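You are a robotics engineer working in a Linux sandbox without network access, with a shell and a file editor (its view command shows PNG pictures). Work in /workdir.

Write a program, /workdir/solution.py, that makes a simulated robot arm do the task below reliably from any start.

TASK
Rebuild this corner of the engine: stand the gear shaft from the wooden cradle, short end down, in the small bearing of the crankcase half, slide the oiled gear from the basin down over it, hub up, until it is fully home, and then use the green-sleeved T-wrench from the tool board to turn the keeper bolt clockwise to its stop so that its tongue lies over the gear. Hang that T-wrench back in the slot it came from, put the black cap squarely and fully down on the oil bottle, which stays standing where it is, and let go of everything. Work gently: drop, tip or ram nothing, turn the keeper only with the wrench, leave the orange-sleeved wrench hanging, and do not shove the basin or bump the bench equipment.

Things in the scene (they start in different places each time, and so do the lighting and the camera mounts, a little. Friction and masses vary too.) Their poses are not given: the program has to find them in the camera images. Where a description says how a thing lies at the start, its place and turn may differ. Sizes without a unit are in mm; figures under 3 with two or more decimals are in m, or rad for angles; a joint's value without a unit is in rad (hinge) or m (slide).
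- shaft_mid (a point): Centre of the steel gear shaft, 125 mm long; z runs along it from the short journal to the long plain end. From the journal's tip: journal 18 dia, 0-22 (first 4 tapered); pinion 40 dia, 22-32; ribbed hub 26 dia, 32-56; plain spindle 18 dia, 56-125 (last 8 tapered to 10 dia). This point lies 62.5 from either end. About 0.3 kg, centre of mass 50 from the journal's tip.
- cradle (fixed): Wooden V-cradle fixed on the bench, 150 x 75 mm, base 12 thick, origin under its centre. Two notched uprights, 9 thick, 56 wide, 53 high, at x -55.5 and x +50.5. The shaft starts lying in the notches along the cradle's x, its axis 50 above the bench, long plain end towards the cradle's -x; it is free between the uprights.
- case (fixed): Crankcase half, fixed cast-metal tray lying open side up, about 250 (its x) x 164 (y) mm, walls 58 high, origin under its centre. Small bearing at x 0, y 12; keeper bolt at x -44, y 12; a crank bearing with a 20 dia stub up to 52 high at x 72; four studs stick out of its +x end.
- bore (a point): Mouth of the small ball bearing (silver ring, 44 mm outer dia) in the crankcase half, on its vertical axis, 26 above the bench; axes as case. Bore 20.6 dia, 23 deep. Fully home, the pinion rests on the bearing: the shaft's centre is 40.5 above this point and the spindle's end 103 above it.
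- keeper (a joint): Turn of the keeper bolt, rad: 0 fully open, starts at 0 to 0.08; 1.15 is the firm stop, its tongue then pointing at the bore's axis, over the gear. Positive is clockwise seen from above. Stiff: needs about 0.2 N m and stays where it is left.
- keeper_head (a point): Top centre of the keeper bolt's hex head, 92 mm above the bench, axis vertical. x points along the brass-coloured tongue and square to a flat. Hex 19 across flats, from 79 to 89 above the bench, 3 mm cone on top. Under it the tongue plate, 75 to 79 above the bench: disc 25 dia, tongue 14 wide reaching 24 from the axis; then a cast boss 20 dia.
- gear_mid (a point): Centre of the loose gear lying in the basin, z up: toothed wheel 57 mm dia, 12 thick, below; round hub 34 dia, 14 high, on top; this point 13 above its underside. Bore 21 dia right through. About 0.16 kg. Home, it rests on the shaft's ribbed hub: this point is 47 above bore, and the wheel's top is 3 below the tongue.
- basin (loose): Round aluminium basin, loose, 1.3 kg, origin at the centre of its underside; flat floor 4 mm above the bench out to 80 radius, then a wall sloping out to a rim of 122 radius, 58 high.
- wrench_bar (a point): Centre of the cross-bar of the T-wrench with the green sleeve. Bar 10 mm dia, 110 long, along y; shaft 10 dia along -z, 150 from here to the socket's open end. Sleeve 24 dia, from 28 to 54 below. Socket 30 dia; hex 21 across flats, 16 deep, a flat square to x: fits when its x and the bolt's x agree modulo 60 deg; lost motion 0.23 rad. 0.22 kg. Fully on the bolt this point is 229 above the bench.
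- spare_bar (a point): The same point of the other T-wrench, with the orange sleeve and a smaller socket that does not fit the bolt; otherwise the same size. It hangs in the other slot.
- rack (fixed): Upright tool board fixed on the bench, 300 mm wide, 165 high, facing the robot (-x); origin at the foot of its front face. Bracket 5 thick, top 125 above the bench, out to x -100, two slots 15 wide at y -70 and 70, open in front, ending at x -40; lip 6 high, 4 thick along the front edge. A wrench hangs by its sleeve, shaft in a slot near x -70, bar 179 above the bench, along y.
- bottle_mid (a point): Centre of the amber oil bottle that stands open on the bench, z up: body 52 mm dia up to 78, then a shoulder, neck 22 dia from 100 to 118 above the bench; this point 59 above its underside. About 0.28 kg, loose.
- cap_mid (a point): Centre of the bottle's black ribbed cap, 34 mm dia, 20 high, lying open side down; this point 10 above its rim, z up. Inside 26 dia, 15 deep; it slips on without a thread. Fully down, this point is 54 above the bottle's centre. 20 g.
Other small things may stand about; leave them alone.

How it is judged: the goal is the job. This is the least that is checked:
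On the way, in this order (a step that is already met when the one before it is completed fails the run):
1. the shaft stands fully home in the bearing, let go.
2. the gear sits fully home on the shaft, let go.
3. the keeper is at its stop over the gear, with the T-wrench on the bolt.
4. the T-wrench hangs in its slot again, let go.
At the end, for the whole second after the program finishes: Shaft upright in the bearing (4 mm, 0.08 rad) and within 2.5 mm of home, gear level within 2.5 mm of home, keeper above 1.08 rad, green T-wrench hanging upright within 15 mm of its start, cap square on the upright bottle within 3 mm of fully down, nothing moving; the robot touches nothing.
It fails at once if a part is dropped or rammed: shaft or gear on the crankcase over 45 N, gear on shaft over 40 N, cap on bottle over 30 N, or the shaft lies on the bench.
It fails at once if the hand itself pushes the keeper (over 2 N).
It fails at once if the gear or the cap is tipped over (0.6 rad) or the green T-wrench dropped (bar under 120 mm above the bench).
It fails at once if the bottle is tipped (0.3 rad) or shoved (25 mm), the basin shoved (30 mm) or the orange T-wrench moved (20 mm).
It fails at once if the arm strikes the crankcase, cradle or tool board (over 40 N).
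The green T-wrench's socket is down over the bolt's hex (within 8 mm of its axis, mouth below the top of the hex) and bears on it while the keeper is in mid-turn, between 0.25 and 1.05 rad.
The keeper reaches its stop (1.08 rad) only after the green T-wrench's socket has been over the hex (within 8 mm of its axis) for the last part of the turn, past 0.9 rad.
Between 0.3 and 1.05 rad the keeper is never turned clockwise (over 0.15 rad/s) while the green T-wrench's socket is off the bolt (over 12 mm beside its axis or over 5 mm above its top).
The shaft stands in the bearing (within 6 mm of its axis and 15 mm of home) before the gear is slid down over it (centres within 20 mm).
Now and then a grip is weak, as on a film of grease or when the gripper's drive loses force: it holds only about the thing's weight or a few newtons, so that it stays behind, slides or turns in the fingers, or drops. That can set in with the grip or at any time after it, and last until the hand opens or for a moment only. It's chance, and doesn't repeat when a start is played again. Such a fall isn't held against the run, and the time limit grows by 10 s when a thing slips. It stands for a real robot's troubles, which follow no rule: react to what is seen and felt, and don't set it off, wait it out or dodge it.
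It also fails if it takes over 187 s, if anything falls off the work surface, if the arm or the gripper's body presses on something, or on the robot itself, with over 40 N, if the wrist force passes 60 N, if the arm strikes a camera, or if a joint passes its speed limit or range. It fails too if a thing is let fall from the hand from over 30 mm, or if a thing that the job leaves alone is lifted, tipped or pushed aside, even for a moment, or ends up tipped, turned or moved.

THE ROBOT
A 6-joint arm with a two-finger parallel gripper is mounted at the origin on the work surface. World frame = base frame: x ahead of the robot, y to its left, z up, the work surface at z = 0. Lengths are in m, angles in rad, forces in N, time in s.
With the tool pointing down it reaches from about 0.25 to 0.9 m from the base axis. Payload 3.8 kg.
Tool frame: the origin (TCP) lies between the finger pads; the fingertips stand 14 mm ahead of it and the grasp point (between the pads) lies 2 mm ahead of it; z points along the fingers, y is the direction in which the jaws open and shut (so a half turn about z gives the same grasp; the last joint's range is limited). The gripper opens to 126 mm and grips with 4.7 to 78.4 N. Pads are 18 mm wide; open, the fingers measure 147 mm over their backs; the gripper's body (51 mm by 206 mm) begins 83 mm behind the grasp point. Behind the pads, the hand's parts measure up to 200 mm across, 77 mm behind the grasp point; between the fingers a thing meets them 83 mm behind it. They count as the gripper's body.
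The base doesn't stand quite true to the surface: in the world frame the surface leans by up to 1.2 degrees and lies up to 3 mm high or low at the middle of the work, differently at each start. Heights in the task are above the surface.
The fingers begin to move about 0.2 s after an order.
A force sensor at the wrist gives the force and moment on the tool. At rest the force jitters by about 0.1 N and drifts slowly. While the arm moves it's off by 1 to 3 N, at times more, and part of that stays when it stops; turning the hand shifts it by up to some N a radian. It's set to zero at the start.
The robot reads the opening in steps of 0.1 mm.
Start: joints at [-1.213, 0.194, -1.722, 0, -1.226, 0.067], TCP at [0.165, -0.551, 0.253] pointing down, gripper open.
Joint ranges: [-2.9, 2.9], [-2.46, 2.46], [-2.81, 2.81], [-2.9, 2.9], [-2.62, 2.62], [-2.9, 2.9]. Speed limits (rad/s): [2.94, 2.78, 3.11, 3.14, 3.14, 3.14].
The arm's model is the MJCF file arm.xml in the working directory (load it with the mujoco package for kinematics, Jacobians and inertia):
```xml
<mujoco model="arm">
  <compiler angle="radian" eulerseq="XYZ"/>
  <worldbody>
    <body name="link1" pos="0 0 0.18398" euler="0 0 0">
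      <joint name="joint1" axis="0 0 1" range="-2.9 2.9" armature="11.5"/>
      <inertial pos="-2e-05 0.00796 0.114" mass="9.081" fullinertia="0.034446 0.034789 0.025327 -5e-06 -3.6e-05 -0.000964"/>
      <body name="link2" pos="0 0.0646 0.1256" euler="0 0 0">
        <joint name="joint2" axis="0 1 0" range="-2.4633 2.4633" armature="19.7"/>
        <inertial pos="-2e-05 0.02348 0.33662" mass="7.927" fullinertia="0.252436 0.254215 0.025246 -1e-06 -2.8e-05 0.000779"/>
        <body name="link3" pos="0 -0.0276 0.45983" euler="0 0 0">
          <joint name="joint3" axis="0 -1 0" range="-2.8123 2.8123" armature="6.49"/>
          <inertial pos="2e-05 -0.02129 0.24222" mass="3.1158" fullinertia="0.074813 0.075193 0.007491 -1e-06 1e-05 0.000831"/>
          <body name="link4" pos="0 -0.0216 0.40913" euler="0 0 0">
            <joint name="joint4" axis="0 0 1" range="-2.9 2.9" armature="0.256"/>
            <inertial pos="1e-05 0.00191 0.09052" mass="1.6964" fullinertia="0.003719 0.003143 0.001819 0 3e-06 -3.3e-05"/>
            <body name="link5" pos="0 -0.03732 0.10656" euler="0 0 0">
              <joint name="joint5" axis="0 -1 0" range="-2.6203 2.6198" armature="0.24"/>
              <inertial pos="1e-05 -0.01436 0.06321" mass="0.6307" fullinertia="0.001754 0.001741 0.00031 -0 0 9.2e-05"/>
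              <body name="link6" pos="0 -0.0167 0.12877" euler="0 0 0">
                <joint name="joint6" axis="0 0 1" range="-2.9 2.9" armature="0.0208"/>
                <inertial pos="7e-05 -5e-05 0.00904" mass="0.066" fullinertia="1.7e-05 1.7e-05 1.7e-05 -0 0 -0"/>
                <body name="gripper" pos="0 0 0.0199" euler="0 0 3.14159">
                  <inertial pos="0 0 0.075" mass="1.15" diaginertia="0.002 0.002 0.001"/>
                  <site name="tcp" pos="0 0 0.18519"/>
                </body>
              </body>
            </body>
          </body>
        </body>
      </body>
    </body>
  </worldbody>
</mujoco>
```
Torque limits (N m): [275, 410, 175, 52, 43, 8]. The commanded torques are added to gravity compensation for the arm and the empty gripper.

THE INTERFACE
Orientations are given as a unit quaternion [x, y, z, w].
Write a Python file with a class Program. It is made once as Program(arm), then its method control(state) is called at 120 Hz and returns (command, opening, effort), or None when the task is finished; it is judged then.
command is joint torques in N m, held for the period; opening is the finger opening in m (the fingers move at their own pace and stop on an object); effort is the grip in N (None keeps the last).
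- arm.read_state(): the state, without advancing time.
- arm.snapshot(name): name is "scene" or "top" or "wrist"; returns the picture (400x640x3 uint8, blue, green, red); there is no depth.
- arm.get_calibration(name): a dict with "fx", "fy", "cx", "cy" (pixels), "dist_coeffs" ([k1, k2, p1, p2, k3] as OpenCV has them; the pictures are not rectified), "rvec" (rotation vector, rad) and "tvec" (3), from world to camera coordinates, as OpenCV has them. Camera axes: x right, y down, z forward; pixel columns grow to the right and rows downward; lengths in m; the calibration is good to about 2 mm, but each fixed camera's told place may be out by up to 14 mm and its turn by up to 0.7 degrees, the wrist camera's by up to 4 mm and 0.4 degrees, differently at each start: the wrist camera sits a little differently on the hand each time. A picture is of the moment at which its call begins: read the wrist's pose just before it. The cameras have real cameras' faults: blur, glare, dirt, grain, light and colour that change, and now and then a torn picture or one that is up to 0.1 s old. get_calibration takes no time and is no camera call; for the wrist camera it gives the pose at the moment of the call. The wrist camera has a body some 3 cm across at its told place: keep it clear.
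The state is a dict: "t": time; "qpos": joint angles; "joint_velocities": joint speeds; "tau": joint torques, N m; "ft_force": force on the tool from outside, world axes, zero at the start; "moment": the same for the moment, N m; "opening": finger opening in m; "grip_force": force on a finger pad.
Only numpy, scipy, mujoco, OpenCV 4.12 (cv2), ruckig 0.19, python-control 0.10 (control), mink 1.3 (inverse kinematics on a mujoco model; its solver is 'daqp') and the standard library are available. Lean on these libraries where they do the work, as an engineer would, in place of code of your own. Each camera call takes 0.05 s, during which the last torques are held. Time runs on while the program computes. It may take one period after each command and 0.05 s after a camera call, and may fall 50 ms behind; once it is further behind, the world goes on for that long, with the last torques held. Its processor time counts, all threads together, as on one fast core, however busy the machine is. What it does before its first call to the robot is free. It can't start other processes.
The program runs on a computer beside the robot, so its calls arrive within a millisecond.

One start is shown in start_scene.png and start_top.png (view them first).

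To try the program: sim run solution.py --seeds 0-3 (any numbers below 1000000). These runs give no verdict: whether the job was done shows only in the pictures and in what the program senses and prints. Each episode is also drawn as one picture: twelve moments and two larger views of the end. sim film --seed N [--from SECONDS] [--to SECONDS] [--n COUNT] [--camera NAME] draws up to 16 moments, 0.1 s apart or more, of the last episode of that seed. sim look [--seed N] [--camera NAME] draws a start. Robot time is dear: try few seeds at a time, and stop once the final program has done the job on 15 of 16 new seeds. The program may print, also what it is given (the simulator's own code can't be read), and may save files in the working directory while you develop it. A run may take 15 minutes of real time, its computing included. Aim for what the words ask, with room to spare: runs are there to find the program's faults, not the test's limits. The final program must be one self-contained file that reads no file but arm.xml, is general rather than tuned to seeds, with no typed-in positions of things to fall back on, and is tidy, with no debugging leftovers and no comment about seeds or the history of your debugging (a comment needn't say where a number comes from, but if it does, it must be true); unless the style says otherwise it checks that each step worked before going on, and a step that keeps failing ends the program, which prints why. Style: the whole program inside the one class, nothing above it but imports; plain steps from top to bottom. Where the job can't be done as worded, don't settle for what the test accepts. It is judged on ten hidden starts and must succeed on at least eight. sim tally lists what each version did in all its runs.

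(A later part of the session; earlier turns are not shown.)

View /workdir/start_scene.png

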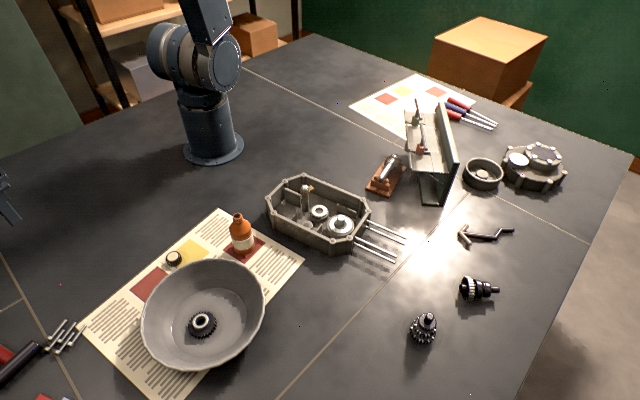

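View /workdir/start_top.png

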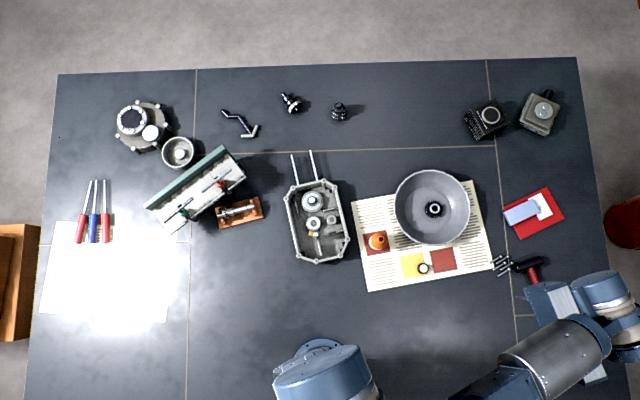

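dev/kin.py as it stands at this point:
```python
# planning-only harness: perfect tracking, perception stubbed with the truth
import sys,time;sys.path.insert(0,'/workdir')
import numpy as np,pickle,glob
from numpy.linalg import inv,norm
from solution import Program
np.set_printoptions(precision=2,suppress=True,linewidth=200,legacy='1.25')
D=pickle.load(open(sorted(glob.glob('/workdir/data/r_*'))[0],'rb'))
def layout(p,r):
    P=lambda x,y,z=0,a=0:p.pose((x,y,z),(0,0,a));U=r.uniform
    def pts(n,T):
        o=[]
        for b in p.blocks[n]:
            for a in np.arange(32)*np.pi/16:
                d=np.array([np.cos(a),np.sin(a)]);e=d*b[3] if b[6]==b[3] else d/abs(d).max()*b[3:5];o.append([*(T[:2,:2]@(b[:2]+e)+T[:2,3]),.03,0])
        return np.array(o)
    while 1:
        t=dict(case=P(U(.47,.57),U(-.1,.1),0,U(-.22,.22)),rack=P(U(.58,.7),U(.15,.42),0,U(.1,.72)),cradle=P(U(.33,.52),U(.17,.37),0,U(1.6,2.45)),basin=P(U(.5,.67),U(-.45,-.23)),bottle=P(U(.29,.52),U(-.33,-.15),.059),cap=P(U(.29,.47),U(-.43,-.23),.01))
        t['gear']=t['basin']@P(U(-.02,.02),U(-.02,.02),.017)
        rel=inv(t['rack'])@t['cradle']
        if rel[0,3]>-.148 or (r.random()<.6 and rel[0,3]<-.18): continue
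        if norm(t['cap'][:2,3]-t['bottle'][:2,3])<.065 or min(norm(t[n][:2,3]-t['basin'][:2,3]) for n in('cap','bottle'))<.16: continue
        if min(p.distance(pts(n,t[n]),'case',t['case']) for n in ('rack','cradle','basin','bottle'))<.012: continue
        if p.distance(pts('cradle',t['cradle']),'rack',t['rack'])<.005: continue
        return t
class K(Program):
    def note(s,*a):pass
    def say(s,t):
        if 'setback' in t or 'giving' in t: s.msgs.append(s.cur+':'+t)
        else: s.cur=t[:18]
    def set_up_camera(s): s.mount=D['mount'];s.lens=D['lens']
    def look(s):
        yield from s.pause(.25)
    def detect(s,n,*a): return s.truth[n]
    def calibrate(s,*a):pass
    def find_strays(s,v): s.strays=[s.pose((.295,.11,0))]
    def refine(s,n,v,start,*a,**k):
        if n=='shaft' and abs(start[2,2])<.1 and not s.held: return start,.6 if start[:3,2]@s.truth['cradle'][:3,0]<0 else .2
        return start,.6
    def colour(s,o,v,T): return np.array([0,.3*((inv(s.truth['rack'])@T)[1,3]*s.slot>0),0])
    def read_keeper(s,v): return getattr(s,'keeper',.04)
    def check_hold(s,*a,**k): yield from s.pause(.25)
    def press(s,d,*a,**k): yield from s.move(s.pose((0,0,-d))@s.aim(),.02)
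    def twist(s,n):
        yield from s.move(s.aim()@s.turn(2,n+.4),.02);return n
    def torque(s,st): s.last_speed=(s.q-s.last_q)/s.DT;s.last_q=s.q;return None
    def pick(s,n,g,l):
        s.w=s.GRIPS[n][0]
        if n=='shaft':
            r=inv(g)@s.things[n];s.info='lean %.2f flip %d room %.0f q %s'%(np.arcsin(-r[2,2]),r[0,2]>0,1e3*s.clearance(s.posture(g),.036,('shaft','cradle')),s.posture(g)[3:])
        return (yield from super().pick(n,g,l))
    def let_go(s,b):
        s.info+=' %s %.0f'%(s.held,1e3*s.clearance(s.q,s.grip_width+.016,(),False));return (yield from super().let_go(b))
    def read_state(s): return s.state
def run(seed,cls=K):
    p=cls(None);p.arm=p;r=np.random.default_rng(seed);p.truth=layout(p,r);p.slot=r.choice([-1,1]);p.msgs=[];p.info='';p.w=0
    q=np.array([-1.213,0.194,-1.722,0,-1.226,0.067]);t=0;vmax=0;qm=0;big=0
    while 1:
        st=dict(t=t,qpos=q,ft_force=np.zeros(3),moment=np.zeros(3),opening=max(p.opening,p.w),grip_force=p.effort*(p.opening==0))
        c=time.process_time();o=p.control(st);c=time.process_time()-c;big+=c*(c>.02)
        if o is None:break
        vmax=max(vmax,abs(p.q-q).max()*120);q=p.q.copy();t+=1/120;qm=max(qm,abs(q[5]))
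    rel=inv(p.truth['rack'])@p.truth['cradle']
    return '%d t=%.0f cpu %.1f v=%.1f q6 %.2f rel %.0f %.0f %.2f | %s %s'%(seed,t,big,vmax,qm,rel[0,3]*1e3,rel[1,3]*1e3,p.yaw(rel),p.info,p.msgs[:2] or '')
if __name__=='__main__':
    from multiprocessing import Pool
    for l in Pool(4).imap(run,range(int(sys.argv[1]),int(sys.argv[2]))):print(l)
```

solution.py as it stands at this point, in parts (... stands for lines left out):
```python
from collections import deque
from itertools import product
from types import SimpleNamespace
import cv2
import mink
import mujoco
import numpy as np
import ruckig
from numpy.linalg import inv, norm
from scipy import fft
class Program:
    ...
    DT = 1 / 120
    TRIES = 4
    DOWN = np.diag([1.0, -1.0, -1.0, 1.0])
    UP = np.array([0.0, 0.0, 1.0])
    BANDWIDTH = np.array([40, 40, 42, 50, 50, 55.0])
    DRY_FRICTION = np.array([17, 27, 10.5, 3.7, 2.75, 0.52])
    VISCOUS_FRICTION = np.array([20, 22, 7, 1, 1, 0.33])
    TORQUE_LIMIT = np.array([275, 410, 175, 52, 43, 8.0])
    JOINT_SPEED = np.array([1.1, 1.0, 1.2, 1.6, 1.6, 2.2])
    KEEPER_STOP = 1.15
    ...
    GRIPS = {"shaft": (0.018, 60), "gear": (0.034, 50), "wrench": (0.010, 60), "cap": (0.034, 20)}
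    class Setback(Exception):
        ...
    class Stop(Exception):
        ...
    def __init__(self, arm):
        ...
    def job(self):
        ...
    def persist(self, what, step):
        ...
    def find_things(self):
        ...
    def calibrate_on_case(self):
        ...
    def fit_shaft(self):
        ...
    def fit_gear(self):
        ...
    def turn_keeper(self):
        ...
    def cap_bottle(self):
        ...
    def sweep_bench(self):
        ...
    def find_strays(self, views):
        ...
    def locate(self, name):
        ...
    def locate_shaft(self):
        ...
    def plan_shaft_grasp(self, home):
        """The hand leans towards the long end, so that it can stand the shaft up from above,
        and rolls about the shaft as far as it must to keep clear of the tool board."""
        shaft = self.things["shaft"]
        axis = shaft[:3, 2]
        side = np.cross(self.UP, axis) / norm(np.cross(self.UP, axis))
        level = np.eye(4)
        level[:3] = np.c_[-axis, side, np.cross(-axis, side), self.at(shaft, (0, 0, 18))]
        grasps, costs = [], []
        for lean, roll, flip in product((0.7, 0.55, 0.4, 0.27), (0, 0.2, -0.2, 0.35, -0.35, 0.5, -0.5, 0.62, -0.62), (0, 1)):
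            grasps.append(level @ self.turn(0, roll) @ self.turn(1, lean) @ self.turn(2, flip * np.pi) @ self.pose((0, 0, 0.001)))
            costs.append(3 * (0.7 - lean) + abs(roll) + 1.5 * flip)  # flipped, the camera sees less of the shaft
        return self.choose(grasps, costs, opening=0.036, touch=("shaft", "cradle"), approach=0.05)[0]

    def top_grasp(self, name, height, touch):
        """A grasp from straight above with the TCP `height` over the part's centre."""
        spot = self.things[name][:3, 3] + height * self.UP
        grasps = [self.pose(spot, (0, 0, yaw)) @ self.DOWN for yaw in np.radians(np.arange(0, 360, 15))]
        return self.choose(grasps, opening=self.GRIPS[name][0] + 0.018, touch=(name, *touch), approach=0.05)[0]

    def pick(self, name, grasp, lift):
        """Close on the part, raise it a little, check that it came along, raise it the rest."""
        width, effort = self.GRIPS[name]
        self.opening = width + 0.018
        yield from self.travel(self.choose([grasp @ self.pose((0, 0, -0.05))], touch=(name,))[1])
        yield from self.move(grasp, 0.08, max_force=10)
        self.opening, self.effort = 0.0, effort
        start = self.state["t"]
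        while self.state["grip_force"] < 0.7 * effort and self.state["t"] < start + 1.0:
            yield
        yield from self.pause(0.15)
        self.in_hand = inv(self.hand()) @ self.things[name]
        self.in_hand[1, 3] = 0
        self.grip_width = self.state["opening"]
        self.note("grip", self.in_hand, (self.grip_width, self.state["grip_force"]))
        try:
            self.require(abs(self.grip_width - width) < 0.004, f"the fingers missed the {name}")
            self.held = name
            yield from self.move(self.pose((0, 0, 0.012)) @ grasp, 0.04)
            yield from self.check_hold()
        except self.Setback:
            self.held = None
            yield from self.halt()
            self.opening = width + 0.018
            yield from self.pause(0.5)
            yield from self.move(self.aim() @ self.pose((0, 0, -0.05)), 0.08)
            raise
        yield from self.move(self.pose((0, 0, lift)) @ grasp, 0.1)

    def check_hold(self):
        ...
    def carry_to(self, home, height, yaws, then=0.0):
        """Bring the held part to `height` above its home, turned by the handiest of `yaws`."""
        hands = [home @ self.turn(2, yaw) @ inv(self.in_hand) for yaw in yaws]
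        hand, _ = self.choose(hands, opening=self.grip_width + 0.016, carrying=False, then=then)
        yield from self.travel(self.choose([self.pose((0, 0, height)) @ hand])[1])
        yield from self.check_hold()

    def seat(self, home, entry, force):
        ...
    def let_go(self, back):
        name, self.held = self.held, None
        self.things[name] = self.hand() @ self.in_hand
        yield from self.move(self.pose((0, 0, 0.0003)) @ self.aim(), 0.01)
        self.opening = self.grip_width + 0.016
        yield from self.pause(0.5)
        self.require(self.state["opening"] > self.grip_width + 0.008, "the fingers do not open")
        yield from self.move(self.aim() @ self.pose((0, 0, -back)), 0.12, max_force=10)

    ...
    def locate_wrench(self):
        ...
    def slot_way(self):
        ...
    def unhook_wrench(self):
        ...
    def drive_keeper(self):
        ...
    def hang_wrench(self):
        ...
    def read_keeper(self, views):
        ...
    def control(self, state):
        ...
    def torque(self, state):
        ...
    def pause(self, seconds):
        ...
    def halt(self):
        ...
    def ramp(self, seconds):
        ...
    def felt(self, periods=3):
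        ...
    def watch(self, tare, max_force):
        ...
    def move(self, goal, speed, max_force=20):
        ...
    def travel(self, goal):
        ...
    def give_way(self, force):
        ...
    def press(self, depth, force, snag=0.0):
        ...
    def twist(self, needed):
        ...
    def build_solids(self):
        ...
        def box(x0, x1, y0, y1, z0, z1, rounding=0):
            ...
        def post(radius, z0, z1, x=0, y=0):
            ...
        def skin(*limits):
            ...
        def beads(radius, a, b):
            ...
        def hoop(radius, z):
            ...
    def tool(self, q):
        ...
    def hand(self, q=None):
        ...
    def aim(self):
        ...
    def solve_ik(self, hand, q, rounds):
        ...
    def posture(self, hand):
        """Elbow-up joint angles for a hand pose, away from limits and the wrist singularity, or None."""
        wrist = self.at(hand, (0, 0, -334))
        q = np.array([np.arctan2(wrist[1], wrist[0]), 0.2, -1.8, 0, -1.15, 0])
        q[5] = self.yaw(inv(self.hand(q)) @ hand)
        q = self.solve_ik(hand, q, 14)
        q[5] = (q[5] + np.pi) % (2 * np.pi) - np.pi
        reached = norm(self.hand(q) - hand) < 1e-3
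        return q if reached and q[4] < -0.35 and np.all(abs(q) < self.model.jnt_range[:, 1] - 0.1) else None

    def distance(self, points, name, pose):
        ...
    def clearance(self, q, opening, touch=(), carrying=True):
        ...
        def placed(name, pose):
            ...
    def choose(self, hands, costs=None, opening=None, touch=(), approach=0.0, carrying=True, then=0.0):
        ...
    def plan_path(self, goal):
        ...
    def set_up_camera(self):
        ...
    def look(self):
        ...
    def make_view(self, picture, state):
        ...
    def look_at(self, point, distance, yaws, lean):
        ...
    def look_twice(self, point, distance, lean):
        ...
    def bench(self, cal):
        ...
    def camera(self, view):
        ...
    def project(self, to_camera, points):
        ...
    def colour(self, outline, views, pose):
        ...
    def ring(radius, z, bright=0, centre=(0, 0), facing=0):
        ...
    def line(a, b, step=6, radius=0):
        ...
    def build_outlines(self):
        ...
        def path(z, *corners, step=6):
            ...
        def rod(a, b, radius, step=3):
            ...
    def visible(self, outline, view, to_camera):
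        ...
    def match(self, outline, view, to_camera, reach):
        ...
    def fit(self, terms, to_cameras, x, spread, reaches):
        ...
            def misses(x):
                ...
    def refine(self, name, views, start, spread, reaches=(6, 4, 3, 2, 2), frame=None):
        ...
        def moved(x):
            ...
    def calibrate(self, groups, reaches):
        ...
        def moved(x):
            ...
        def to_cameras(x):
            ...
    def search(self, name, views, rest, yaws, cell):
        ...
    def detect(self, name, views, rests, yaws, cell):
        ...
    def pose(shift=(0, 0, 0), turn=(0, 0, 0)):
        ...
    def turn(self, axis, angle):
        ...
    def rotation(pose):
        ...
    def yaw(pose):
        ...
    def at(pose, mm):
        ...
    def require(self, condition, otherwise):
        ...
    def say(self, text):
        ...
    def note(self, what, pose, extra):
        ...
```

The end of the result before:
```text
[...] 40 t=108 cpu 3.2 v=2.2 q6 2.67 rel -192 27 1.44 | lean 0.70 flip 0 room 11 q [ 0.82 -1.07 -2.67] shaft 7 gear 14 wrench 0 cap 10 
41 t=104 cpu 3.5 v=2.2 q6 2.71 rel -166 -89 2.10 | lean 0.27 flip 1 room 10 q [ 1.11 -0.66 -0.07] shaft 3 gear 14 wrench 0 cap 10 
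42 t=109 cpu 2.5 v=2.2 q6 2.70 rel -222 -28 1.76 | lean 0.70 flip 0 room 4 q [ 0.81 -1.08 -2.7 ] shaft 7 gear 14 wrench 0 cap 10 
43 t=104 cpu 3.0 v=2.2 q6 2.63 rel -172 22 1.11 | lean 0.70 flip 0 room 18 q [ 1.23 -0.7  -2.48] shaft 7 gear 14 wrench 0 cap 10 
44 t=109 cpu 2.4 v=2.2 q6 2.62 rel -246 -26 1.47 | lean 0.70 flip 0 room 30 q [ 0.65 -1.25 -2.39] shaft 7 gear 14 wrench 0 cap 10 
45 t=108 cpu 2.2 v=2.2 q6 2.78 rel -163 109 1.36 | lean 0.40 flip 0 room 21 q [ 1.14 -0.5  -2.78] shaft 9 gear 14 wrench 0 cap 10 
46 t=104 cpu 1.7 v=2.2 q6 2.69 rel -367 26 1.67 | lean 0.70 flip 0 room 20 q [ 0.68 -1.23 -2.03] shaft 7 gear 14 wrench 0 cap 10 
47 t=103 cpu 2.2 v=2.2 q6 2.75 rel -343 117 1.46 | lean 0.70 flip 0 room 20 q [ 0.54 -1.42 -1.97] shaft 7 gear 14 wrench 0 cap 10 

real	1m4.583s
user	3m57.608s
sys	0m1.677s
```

```bash
cd /workdir; python - <<'E'
s=open('solution.py').read()
def cut(a,b,new):
    global s
    i=s.index(a);j=s.index(b,i);s=s[:i]+new+s[j:]
cut("        level = np.eye(4)\n","    def top_grasp",'''        level = np.eye(4)
        level[:3] = np.c_[-axis, side, np.cross(-axis, side), shaft[:3, 3]]
        grasps, costs = [], []
        for lean, flip in product((0.7, 0.55, 0.4, 0.27, 0.12), (0, 1)):
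            grip = self.pose((-0.032 + 0.018 * lean, 0, 0)) @ self.turn(1, lean) @ self.turn(2, flip * np.pi)
            placings = [home @ self.turn(2, yaw) @ inv(shaft) @ level @ grip for yaw in np.radians(np.arange(0, 360, 30))]
            if any(q is not None and self.clearance(q, 0.034, ("shaft",)) > 0.005 for q in map(self.posture, placings)):
                for roll in (0, 0.2, -0.2, 0.35, -0.35, 0.47, -0.47, 0.58, -0.58, 0.7, -0.7):
                    grasps.append(level @ self.turn(0, roll) @ grip)
                    costs.append(3 * (0.7 - lean) + abs(roll) + 1.5 * flip)  # flipped, the camera sees less of the shaft
        return self.choose(grasps, costs, opening=0.034, touch=("shaft",), approach=0.05)[0]

''')
s=s.replace("""        self.opening = width + 0.018
        yield from self.travel(self.choose([grasp""","""        yield from self.set_fingers(width + 0.016)
        yield from self.travel(self.choose([grasp""").replace("width + 0.018","width + 0.016").replace("[0] + 0.018","[0] + 0.016")
s=s.replace("""        self.opening = self.grip_width + 0.016
        yield from self.pause(0.5)
        self.require(self.state["opening"] > self.grip_width + 0.008, "the fingers do not open")
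""","""        yield from self.set_fingers(self.grip_width + 0.016)
""")
s=s.replace("    def ramp(",'''    def set_fingers(self, opening):
        self.opening, start = opening, self.state["t"]
        while abs(self.state["opening"] - opening) > 0.002:
            self.require(self.state["t"] < start + 1.5, "the fingers do not move")
            yield
        yield from self.pause(0)

    def ramp(''')
s=s.replace("q[4] < -0.35","q[4] < -0.25")
open('solution.py','w').write(s)
t=open('dev/kin.py').read()
t=t.replace("    def read_state","""    def require(s,c,o):
        if not c:
            import traceback;o+=str([f.name for f in traceback.extract_stack()[-5:-1]])
        super().require(c,o)
    def read_state""").replace("p.msgs[:2]","p.msgs[:1]").replace("('shaft','cradle')","('shaft',)")
open('dev/kin.py','w').write(t)
E
export OMP_NUM_THREADS=1 OPENBLAS_NUM_THREADS=1; time python dev/kin.py 0 64
```

```text
0 t=100 cpu 1.8 v=2.2 q6 2.64 rel -313 -21 1.75 | lean 0.55 flip 0 room 12 q [ 0.52 -1.13 -2.43] shaft 13 gear 14 wrench 0 cap 10 
1 t=106 cpu 3.1 v=2.2 q6 2.79 rel -227 51 1.24 | lean 0.55 flip 0 room 12 q [ 0.83 -0.77 -2.01] shaft 13 gear 14 wrench 0 cap 10 
2 t=102 cpu 2.8 v=2.2 q6 2.74 rel -261 7 1.28 | lean 0.70 flip 0 room 6 q [ 0.63 -1.26 -2.08] shaft 9 gear 14 wrench 0 cap 10 
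3 t=105 cpu 2.6 v=2.2 q6 2.72 rel -172 111 1.71 | lean 0.40 flip 0 room 7 q [ 1.02 -0.58 -2.72] shaft 14 gear 14 wrench 0 cap 10 
4 t=107 cpu 2.1 v=2.2 q6 2.52 rel -263 164 1.33 | lean 0.40 flip 0 room 11 q [ 0.46 -1.02 -1.89] shaft 13 gear 14 wrench 0 cap 10 
5 t=104 cpu 2.2 v=2.2 q6 2.66 rel -203 115 2.11 | lean 0.40 flip 0 room 8 q [ 0.75 -0.78 -2.58] shaft 16 gear 14 wrench 0 cap 10 
6 t=103 cpu 2.0 v=2.2 q6 2.65 rel -319 58 1.65 | lean 0.55 flip 0 room 12 q [ 0.64 -1.01 -2.27] shaft 13 gear 14 wrench 0 cap 10 
7 t=108 cpu 3.0 v=2.2 q6 2.60 rel -154 182 1.44 | lean 0.40 flip 0 room 5 q [ 0.82 -0.69 -2.57] shaft 14 gear 14 wrench 0 cap 10 
8 t=100 cpu 2.1 v=2.2 q6 2.79 rel -205 49 1.58 | lean 0.40 flip 0 room 11 q [ 0.58 -0.89 -2.45] shaft 17 gear 14 wrench 0 cap 10 
9 t=103 cpu 2.1 v=2.2 q6 2.78 rel -167 -42 1.67 | lean 0.12 flip 1 room 7 q [ 0.75 -0.43  0.49] shaft 10 gear 14 wrench 0 cap 10 
10 t=102 cpu 1.9 v=2.2 q6 2.71 rel -172 163 1.08 | lean 0.40 flip 0 room 11 q [ 0.7  -0.61 -2.09] shaft 17 gear 14 wrench 0 cap 10 
11 t=104 cpu 2.0 v=2.2 q6 2.80 rel -249 80 1.85 | lean 0.55 flip 0 room 12 q [ 0.66 -0.98 -2.2 ] shaft 13 gear 14 wrench 0 cap 10 
12 t=104 cpu 3.6 v=2.2 q6 2.69 rel -306 178 1.51 | lean 0.55 flip 0 room 12 q [ 0.69 -0.95 -2.17] shaft 13 gear 14 wrench 0 cap 10 
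13 t=102 cpu 2.2 v=2.2 q6 2.77 rel -219 -47 2.14 | lean 0.40 flip 0 room 2 q [ 0.5  -1.02 -2.66] shaft 17 gear 14 wrench 0 cap 10 
14 t=101 cpu 1.8 v=2.2 q6 2.76 rel -193 80 1.56 | lean 0.70 flip 0 room 6 q [ 1.05 -0.92 -2.75] shaft 9 gear 14 wrench 0 cap 10 
15 t=103 cpu 1.7 v=2.2 q6 2.79 rel -266 -101 2.20 | lean 0.55 flip 0 room 12 q [ 0.51 -1.14 -2.42] shaft 13 gear 14 wrench 0 cap 10 
16 t=88 cpu 5.5 v=2.2 q6 2.61 rel -268 -72 1.80 | lean 0.40 flip 0 room 11 q [ 0.42 -1.06 -1.96] shaft 17 ['stand the shaft in:setback: there is no clear path for the arm']
17 t=99 cpu 2.9 v=2.2 q6 2.75 rel -157 -65 1.28 | lean 0.70 flip 0 room 4 q [ 0.66 -1.31 -1.97] shaft 9 gear 14 wrench 0 cap 10 
18 t=103 cpu 1.9 v=2.2 q6 2.75 rel -265 24 1.40 | lean 0.55 flip 0 room 12 q [ 0.67 -0.98 -2.15] shaft 13 gear 14 wrench 0 cap 10 
19 t=104 cpu 4.0 v=2.2 q6 2.72 rel -321 77 1.66 | lean 0.55 flip 0 room 12 q [ 0.73 -0.9  -2.14] shaft 13 gear 14 wrench 0 cap 10 
20 t=105 cpu 2.8 v=2.2 q6 2.59 rel -192 224 1.46 | lean 0.40 flip 0 room 3 q [ 0.69 -0.72 -2.32] shaft 17 gear 14 wrench 0 cap 10 
21 t=103 cpu 1.8 v=2.2 q6 2.66 rel -197 189 1.14 | lean 0.55 flip 0 room 12 q [ 0.86 -0.72 -1.92] shaft 8 gear 14 wrench 0 cap 10 
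22 t=102 cpu 2.0 v=2.2 q6 2.73 rel -225 -62 1.96 | lean 0.40 flip 0 room 11 q [ 0.6  -0.87 -2.42] shaft 17 gear 14 wrench 0 cap 10 
23 t=23 cpu 1.8 v=2.2 q6 2.67 rel -195 52 1.59 | lean 0.70 flip 0 room 2 q [ 0.84 -1.05 -2.67] ['stand the shaft in:setback: there is no clear path for the arm']
24 t=25 cpu 3.2 v=2.2 q6 2.12 rel -153 45 2.20 |  ["stand the shaft in:setback: there is no clear pose for the hand['persist', 'fit_shaft', 'plan_shaft_grasp', 'choose']"]
25 t=103 cpu 2.0 v=2.2 q6 2.64 rel -323 4 1.73 | lean 0.40 flip 0 room 11 q [ 0.48 -1.01 -1.83] shaft 14 gear 14 wrench 0 cap 10 
26 t=105 cpu 2.6 v=2.2 q6 2.79 rel -166 16 2.06 | lean 0.55 flip 1 room 5 q [ 1.42 -0.78 -0.23] shaft 10 gear 14 wrench 0 cap 10 
27 t=103 cpu 1.9 v=2.2 q6 2.63 rel -275 -189 1.63 | lean 0.40 flip 0 room 11 q [ 0.47 -1.03 -1.84] shaft 17 gear 14 wrench 0 cap 10 
28 t=102 cpu 1.7 v=2.2 q6 2.42 rel -295 3 1.74 | lean 0.40 flip 0 room 11 q [ 0.39 -1.1  -2.  ] shaft 17 gear 14 wrench 0 cap 10 
29 t=26 cpu 3.7 v=2.2 q6 2.20 rel -157 -118 2.20 | lean 0.27 flip 0 room 5 q [ 1.19 -0.77  2.79] ["stand the shaft in:setback: there is no clear pose for the hand['fit_shaft', 'pick', 'pick', 'choose']"]
30 t=99 cpu 2.0 v=2.2 q6 2.76 rel -309 18 1.30 | lean 0.40 flip 0 room 11 q [ 0.42 -1.07 -1.95] shaft 17 gear 14 wrench 0 cap 10 
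31 t=106 cpu 2.1 v=2.2 q6 2.61 rel -236 -178 1.82 | lean 0.40 flip 0 room 11 q [ 0.4  -1.08 -1.98] shaft 17 gear 14 wrench 0 cap 10 
32 t=106 cpu 1.8 v=2.2 q6 2.60 rel -256 100 1.84 | lean 0.55 flip 0 room 12 q [ 0.64 -1.   -2.25] shaft 13 gear 14 wrench 0 cap 10 
33 t=100 cpu 1.5 v=2.2 q6 2.38 rel -286 159 1.71 | lean 0.55 flip 0 room 12 q [ 0.57 -1.07 -2.38] shaft 13 gear 14 wrench 0 cap 10 
34 t=26 cpu 3.2 v=2.2 q6 2.40 rel -166 193 1.66 | lean 0.55 flip 0 room 5 q [ 1.78 -0.65  2.75] ["stand the shaft in:setback: there is no clear pose for the hand['fit_shaft', 'pick', 'pick', 'choose']"]
35 t=100 cpu 1.9 v=2.2 q6 2.77 rel -260 -14 1.35 | lean 0.55 flip 0 room 12 q [ 0.61 -1.05 -2.27] shaft 13 gear 14 wrench 0 cap 10 
36 t=110 cpu 2.0 v=2.2 q6 2.80 rel -194 64 1.53 | lean 0.40 flip 0 room 8 q [ 0.72 -0.53 -1.96] shaft 12 gear 14 wrench 0 cap 10 
37 t=101 cpu 1.6 v=2.2 q6 2.63 rel -241 32 1.24 | lean 0.55 flip 0 room 12 q [ 0.82 -0.78 -2.02] shaft 13 gear 14 wrench 0 cap 10 
38 t=26 cpu 2.9 v=2.2 q6 2.26 rel -154 55 1.61 |  ["stand the shaft in:setback: there is no clear pose for the hand['persist', 'fit_shaft', 'plan_shaft_grasp', 'choose']"]
39 t=105 cpu 2.8 v=2.2 q6 2.69 rel -265 68 1.81 | lean 0.40 flip 0 room 11 q [ 0.3  -1.15 -2.17] shaft 16 gear 14 wrench 0 cap 10 
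40 t=106 cpu 2.0 v=2.2 q6 2.55 rel -192 27 1.44 | lean 0.40 flip 0 room 11 q [ 0.64 -0.8  -2.39] shaft 12 gear 14 wrench 0 cap 10 
41 t=102 cpu 2.0 v=2.2 q6 2.76 rel -166 -89 2.10 | lean 0.55 flip 1 room 5 q [ 1.11 -1.01 -0.22] shaft 5 gear 14 wrench 0 cap 10 
42 t=103 cpu 3.0 v=2.2 q6 2.70 rel -222 -28 1.76 | lean 0.70 flip 0 room 4 q [ 0.81 -1.08 -2.7 ] shaft 9 gear 14 wrench 0 cap 10 
43 t=103 cpu 2.5 v=2.2 q6 2.56 rel -172 22 1.11 | lean 0.40 flip 0 room 11 q [ 0.67 -0.46 -1.74] shaft 17 gear 14 wrench 0 cap 10 
44 t=102 cpu 2.4 v=2.2 q6 2.71 rel -246 -26 1.47 | lean 0.55 flip 0 room 12 q [ 0.56 -1.14 -2.3 ] shaft 13 gear 14 wrench 0 cap 10 
45 t=104 cpu 1.5 v=2.2 q6 2.76 rel -163 109 1.36 | lean 0.40 flip 0 room 9 q [ 0.84 -0.59 -2.41] shaft 10 gear 14 wrench 0 cap 10 
46 t=103 cpu 3.1 v=2.2 q6 2.69 rel -367 26 1.67 | lean 0.40 flip 0 room 14 q [ 0.56 -0.82 -1.99] shaft 17 gear 14 wrench 0 cap 10 
47 t=102 cpu 2.7 v=2.2 q6 2.46 rel -343 117 1.46 | lean 0.40 flip 0 room 11 q [ 0.41 -1.08 -1.97] shaft 17 gear 14 wrench 0 cap 10 
48 t=102 cpu 3.2 v=2.2 q6 2.77 rel -208 91 1.62 | lean 0.40 flip 0 room 11 q [ 0.6  -0.86 -2.43] shaft 17 gear 14 wrench 0 cap 10 
49 t=108 cpu 3.8 v=2.2 q6 2.43 rel -186 90 1.74 | lean 0.40 flip 0 room 9 q [ 0.9  -0.44 -2.25] shaft 14 gear 14 wrench 0 cap 10 
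50 t=103 cpu 2.6 v=2.2 q6 2.78 rel -165 122 1.38 | lean 0.40 flip 0 room 9 q [ 0.72 -0.3  -1.8 ] shaft 14 gear 14 wrench 0 cap 10 
51 t=103 cpu 2.5 v=2.2 q6 2.59 rel -280 -21 2.04 | lean 0.55 flip 0 room 12 q [ 0.65 -0.99 -2.27] shaft 13 gear 14 wrench 0 cap 10 
52 t=102 cpu 2.7 v=2.2 q6 2.65 rel -238 92 1.68 | lean 0.55 flip 0 room 12 q [ 0.52 -1.14 -2.41] shaft 13 gear 14 wrench 0 cap 10 
53 t=102 cpu 1.7 v=2.2 q6 2.72 rel -185 98 1.48 | lean 0.55 flip 0 room 7 q [ 0.97 -0.78 -2.69] shaft 13 gear 14 wrench 0 cap 10 
54 t=104 cpu 2.0 v=2.2 q6 2.68 rel -166 89 1.65 | lean 0.40 flip 0 room 5 q [ 0.73 -0.83 -2.68] shaft 14 gear 14 wrench 0 cap 10 
55 t=107 cpu 3.2 v=2.2 q6 2.73 rel -226 245 1.87 | lean 0.55 flip 0 room 12 q [ 0.65 -1.02 -2.18] shaft 12 gear 14 wrench 0 cap 10 
56 t=103 cpu 2.6 v=2.2 q6 2.73 rel -155 -40 1.55 | lean 0.12 flip 1 room 7 q [ 0.66 -0.34  0.76] shaft 10 gear 14 wrench 0 cap 10 
57 t=104 cpu 2.4 v=2.2 q6 2.63 rel -265 19 1.34 | lean 0.55 flip 0 room 12 q [ 0.75 -0.87 -2.05] shaft 13 gear 14 wrench 0 cap 10 
58 t=105 cpu 2.3 v=2.2 q6 2.72 rel -217 39 1.57 | lean 0.55 flip 0 room 12 q [ 0.84 -0.75 -1.97] shaft 13 gear 14 wrench 0 cap 10 
59 t=105 cpu 2.4 v=2.2 q6 2.64 rel -335 158 1.51 | lean 0.55 flip 0 room 12 q [ 0.63 -1.01 -2.29] shaft 13 gear 14 wrench 0 cap 10 
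60 t=103 cpu 3.4 v=2.2 q6 2.73 rel -231 -88 1.50 | lean 0.55 flip 0 room 12 q [ 0.74 -0.88 -2.05] shaft 13 gear 14 wrench 0 cap 10 
61 t=102 cpu 2.1 v=2.2 q6 2.74 rel -159 103 1.44 | lean 0.55 flip 0 room 5 q [ 1.25 -0.57 -2.74] shaft 13 gear 14 wrench 0 cap 10 
62 t=102 cpu 2.0 v=2.2 q6 2.79 rel -282 30 1.65 | lean 0.55 flip 0 room 12 q [ 0.76 -0.87 -2.09] shaft 13 gear 14 wrench 0 cap 10 
63 t=105 cpu 1.9 v=2.2 q6 2.54 rel -177 81 1.22 | lean 0.40 flip 0 room 11 q [ 0.7  -0.61 -2.05] shaft 17 gear 14 wrench 0 cap 10 

real	1m20.754s
user	5m5.628s
sys	0m1.981s
```

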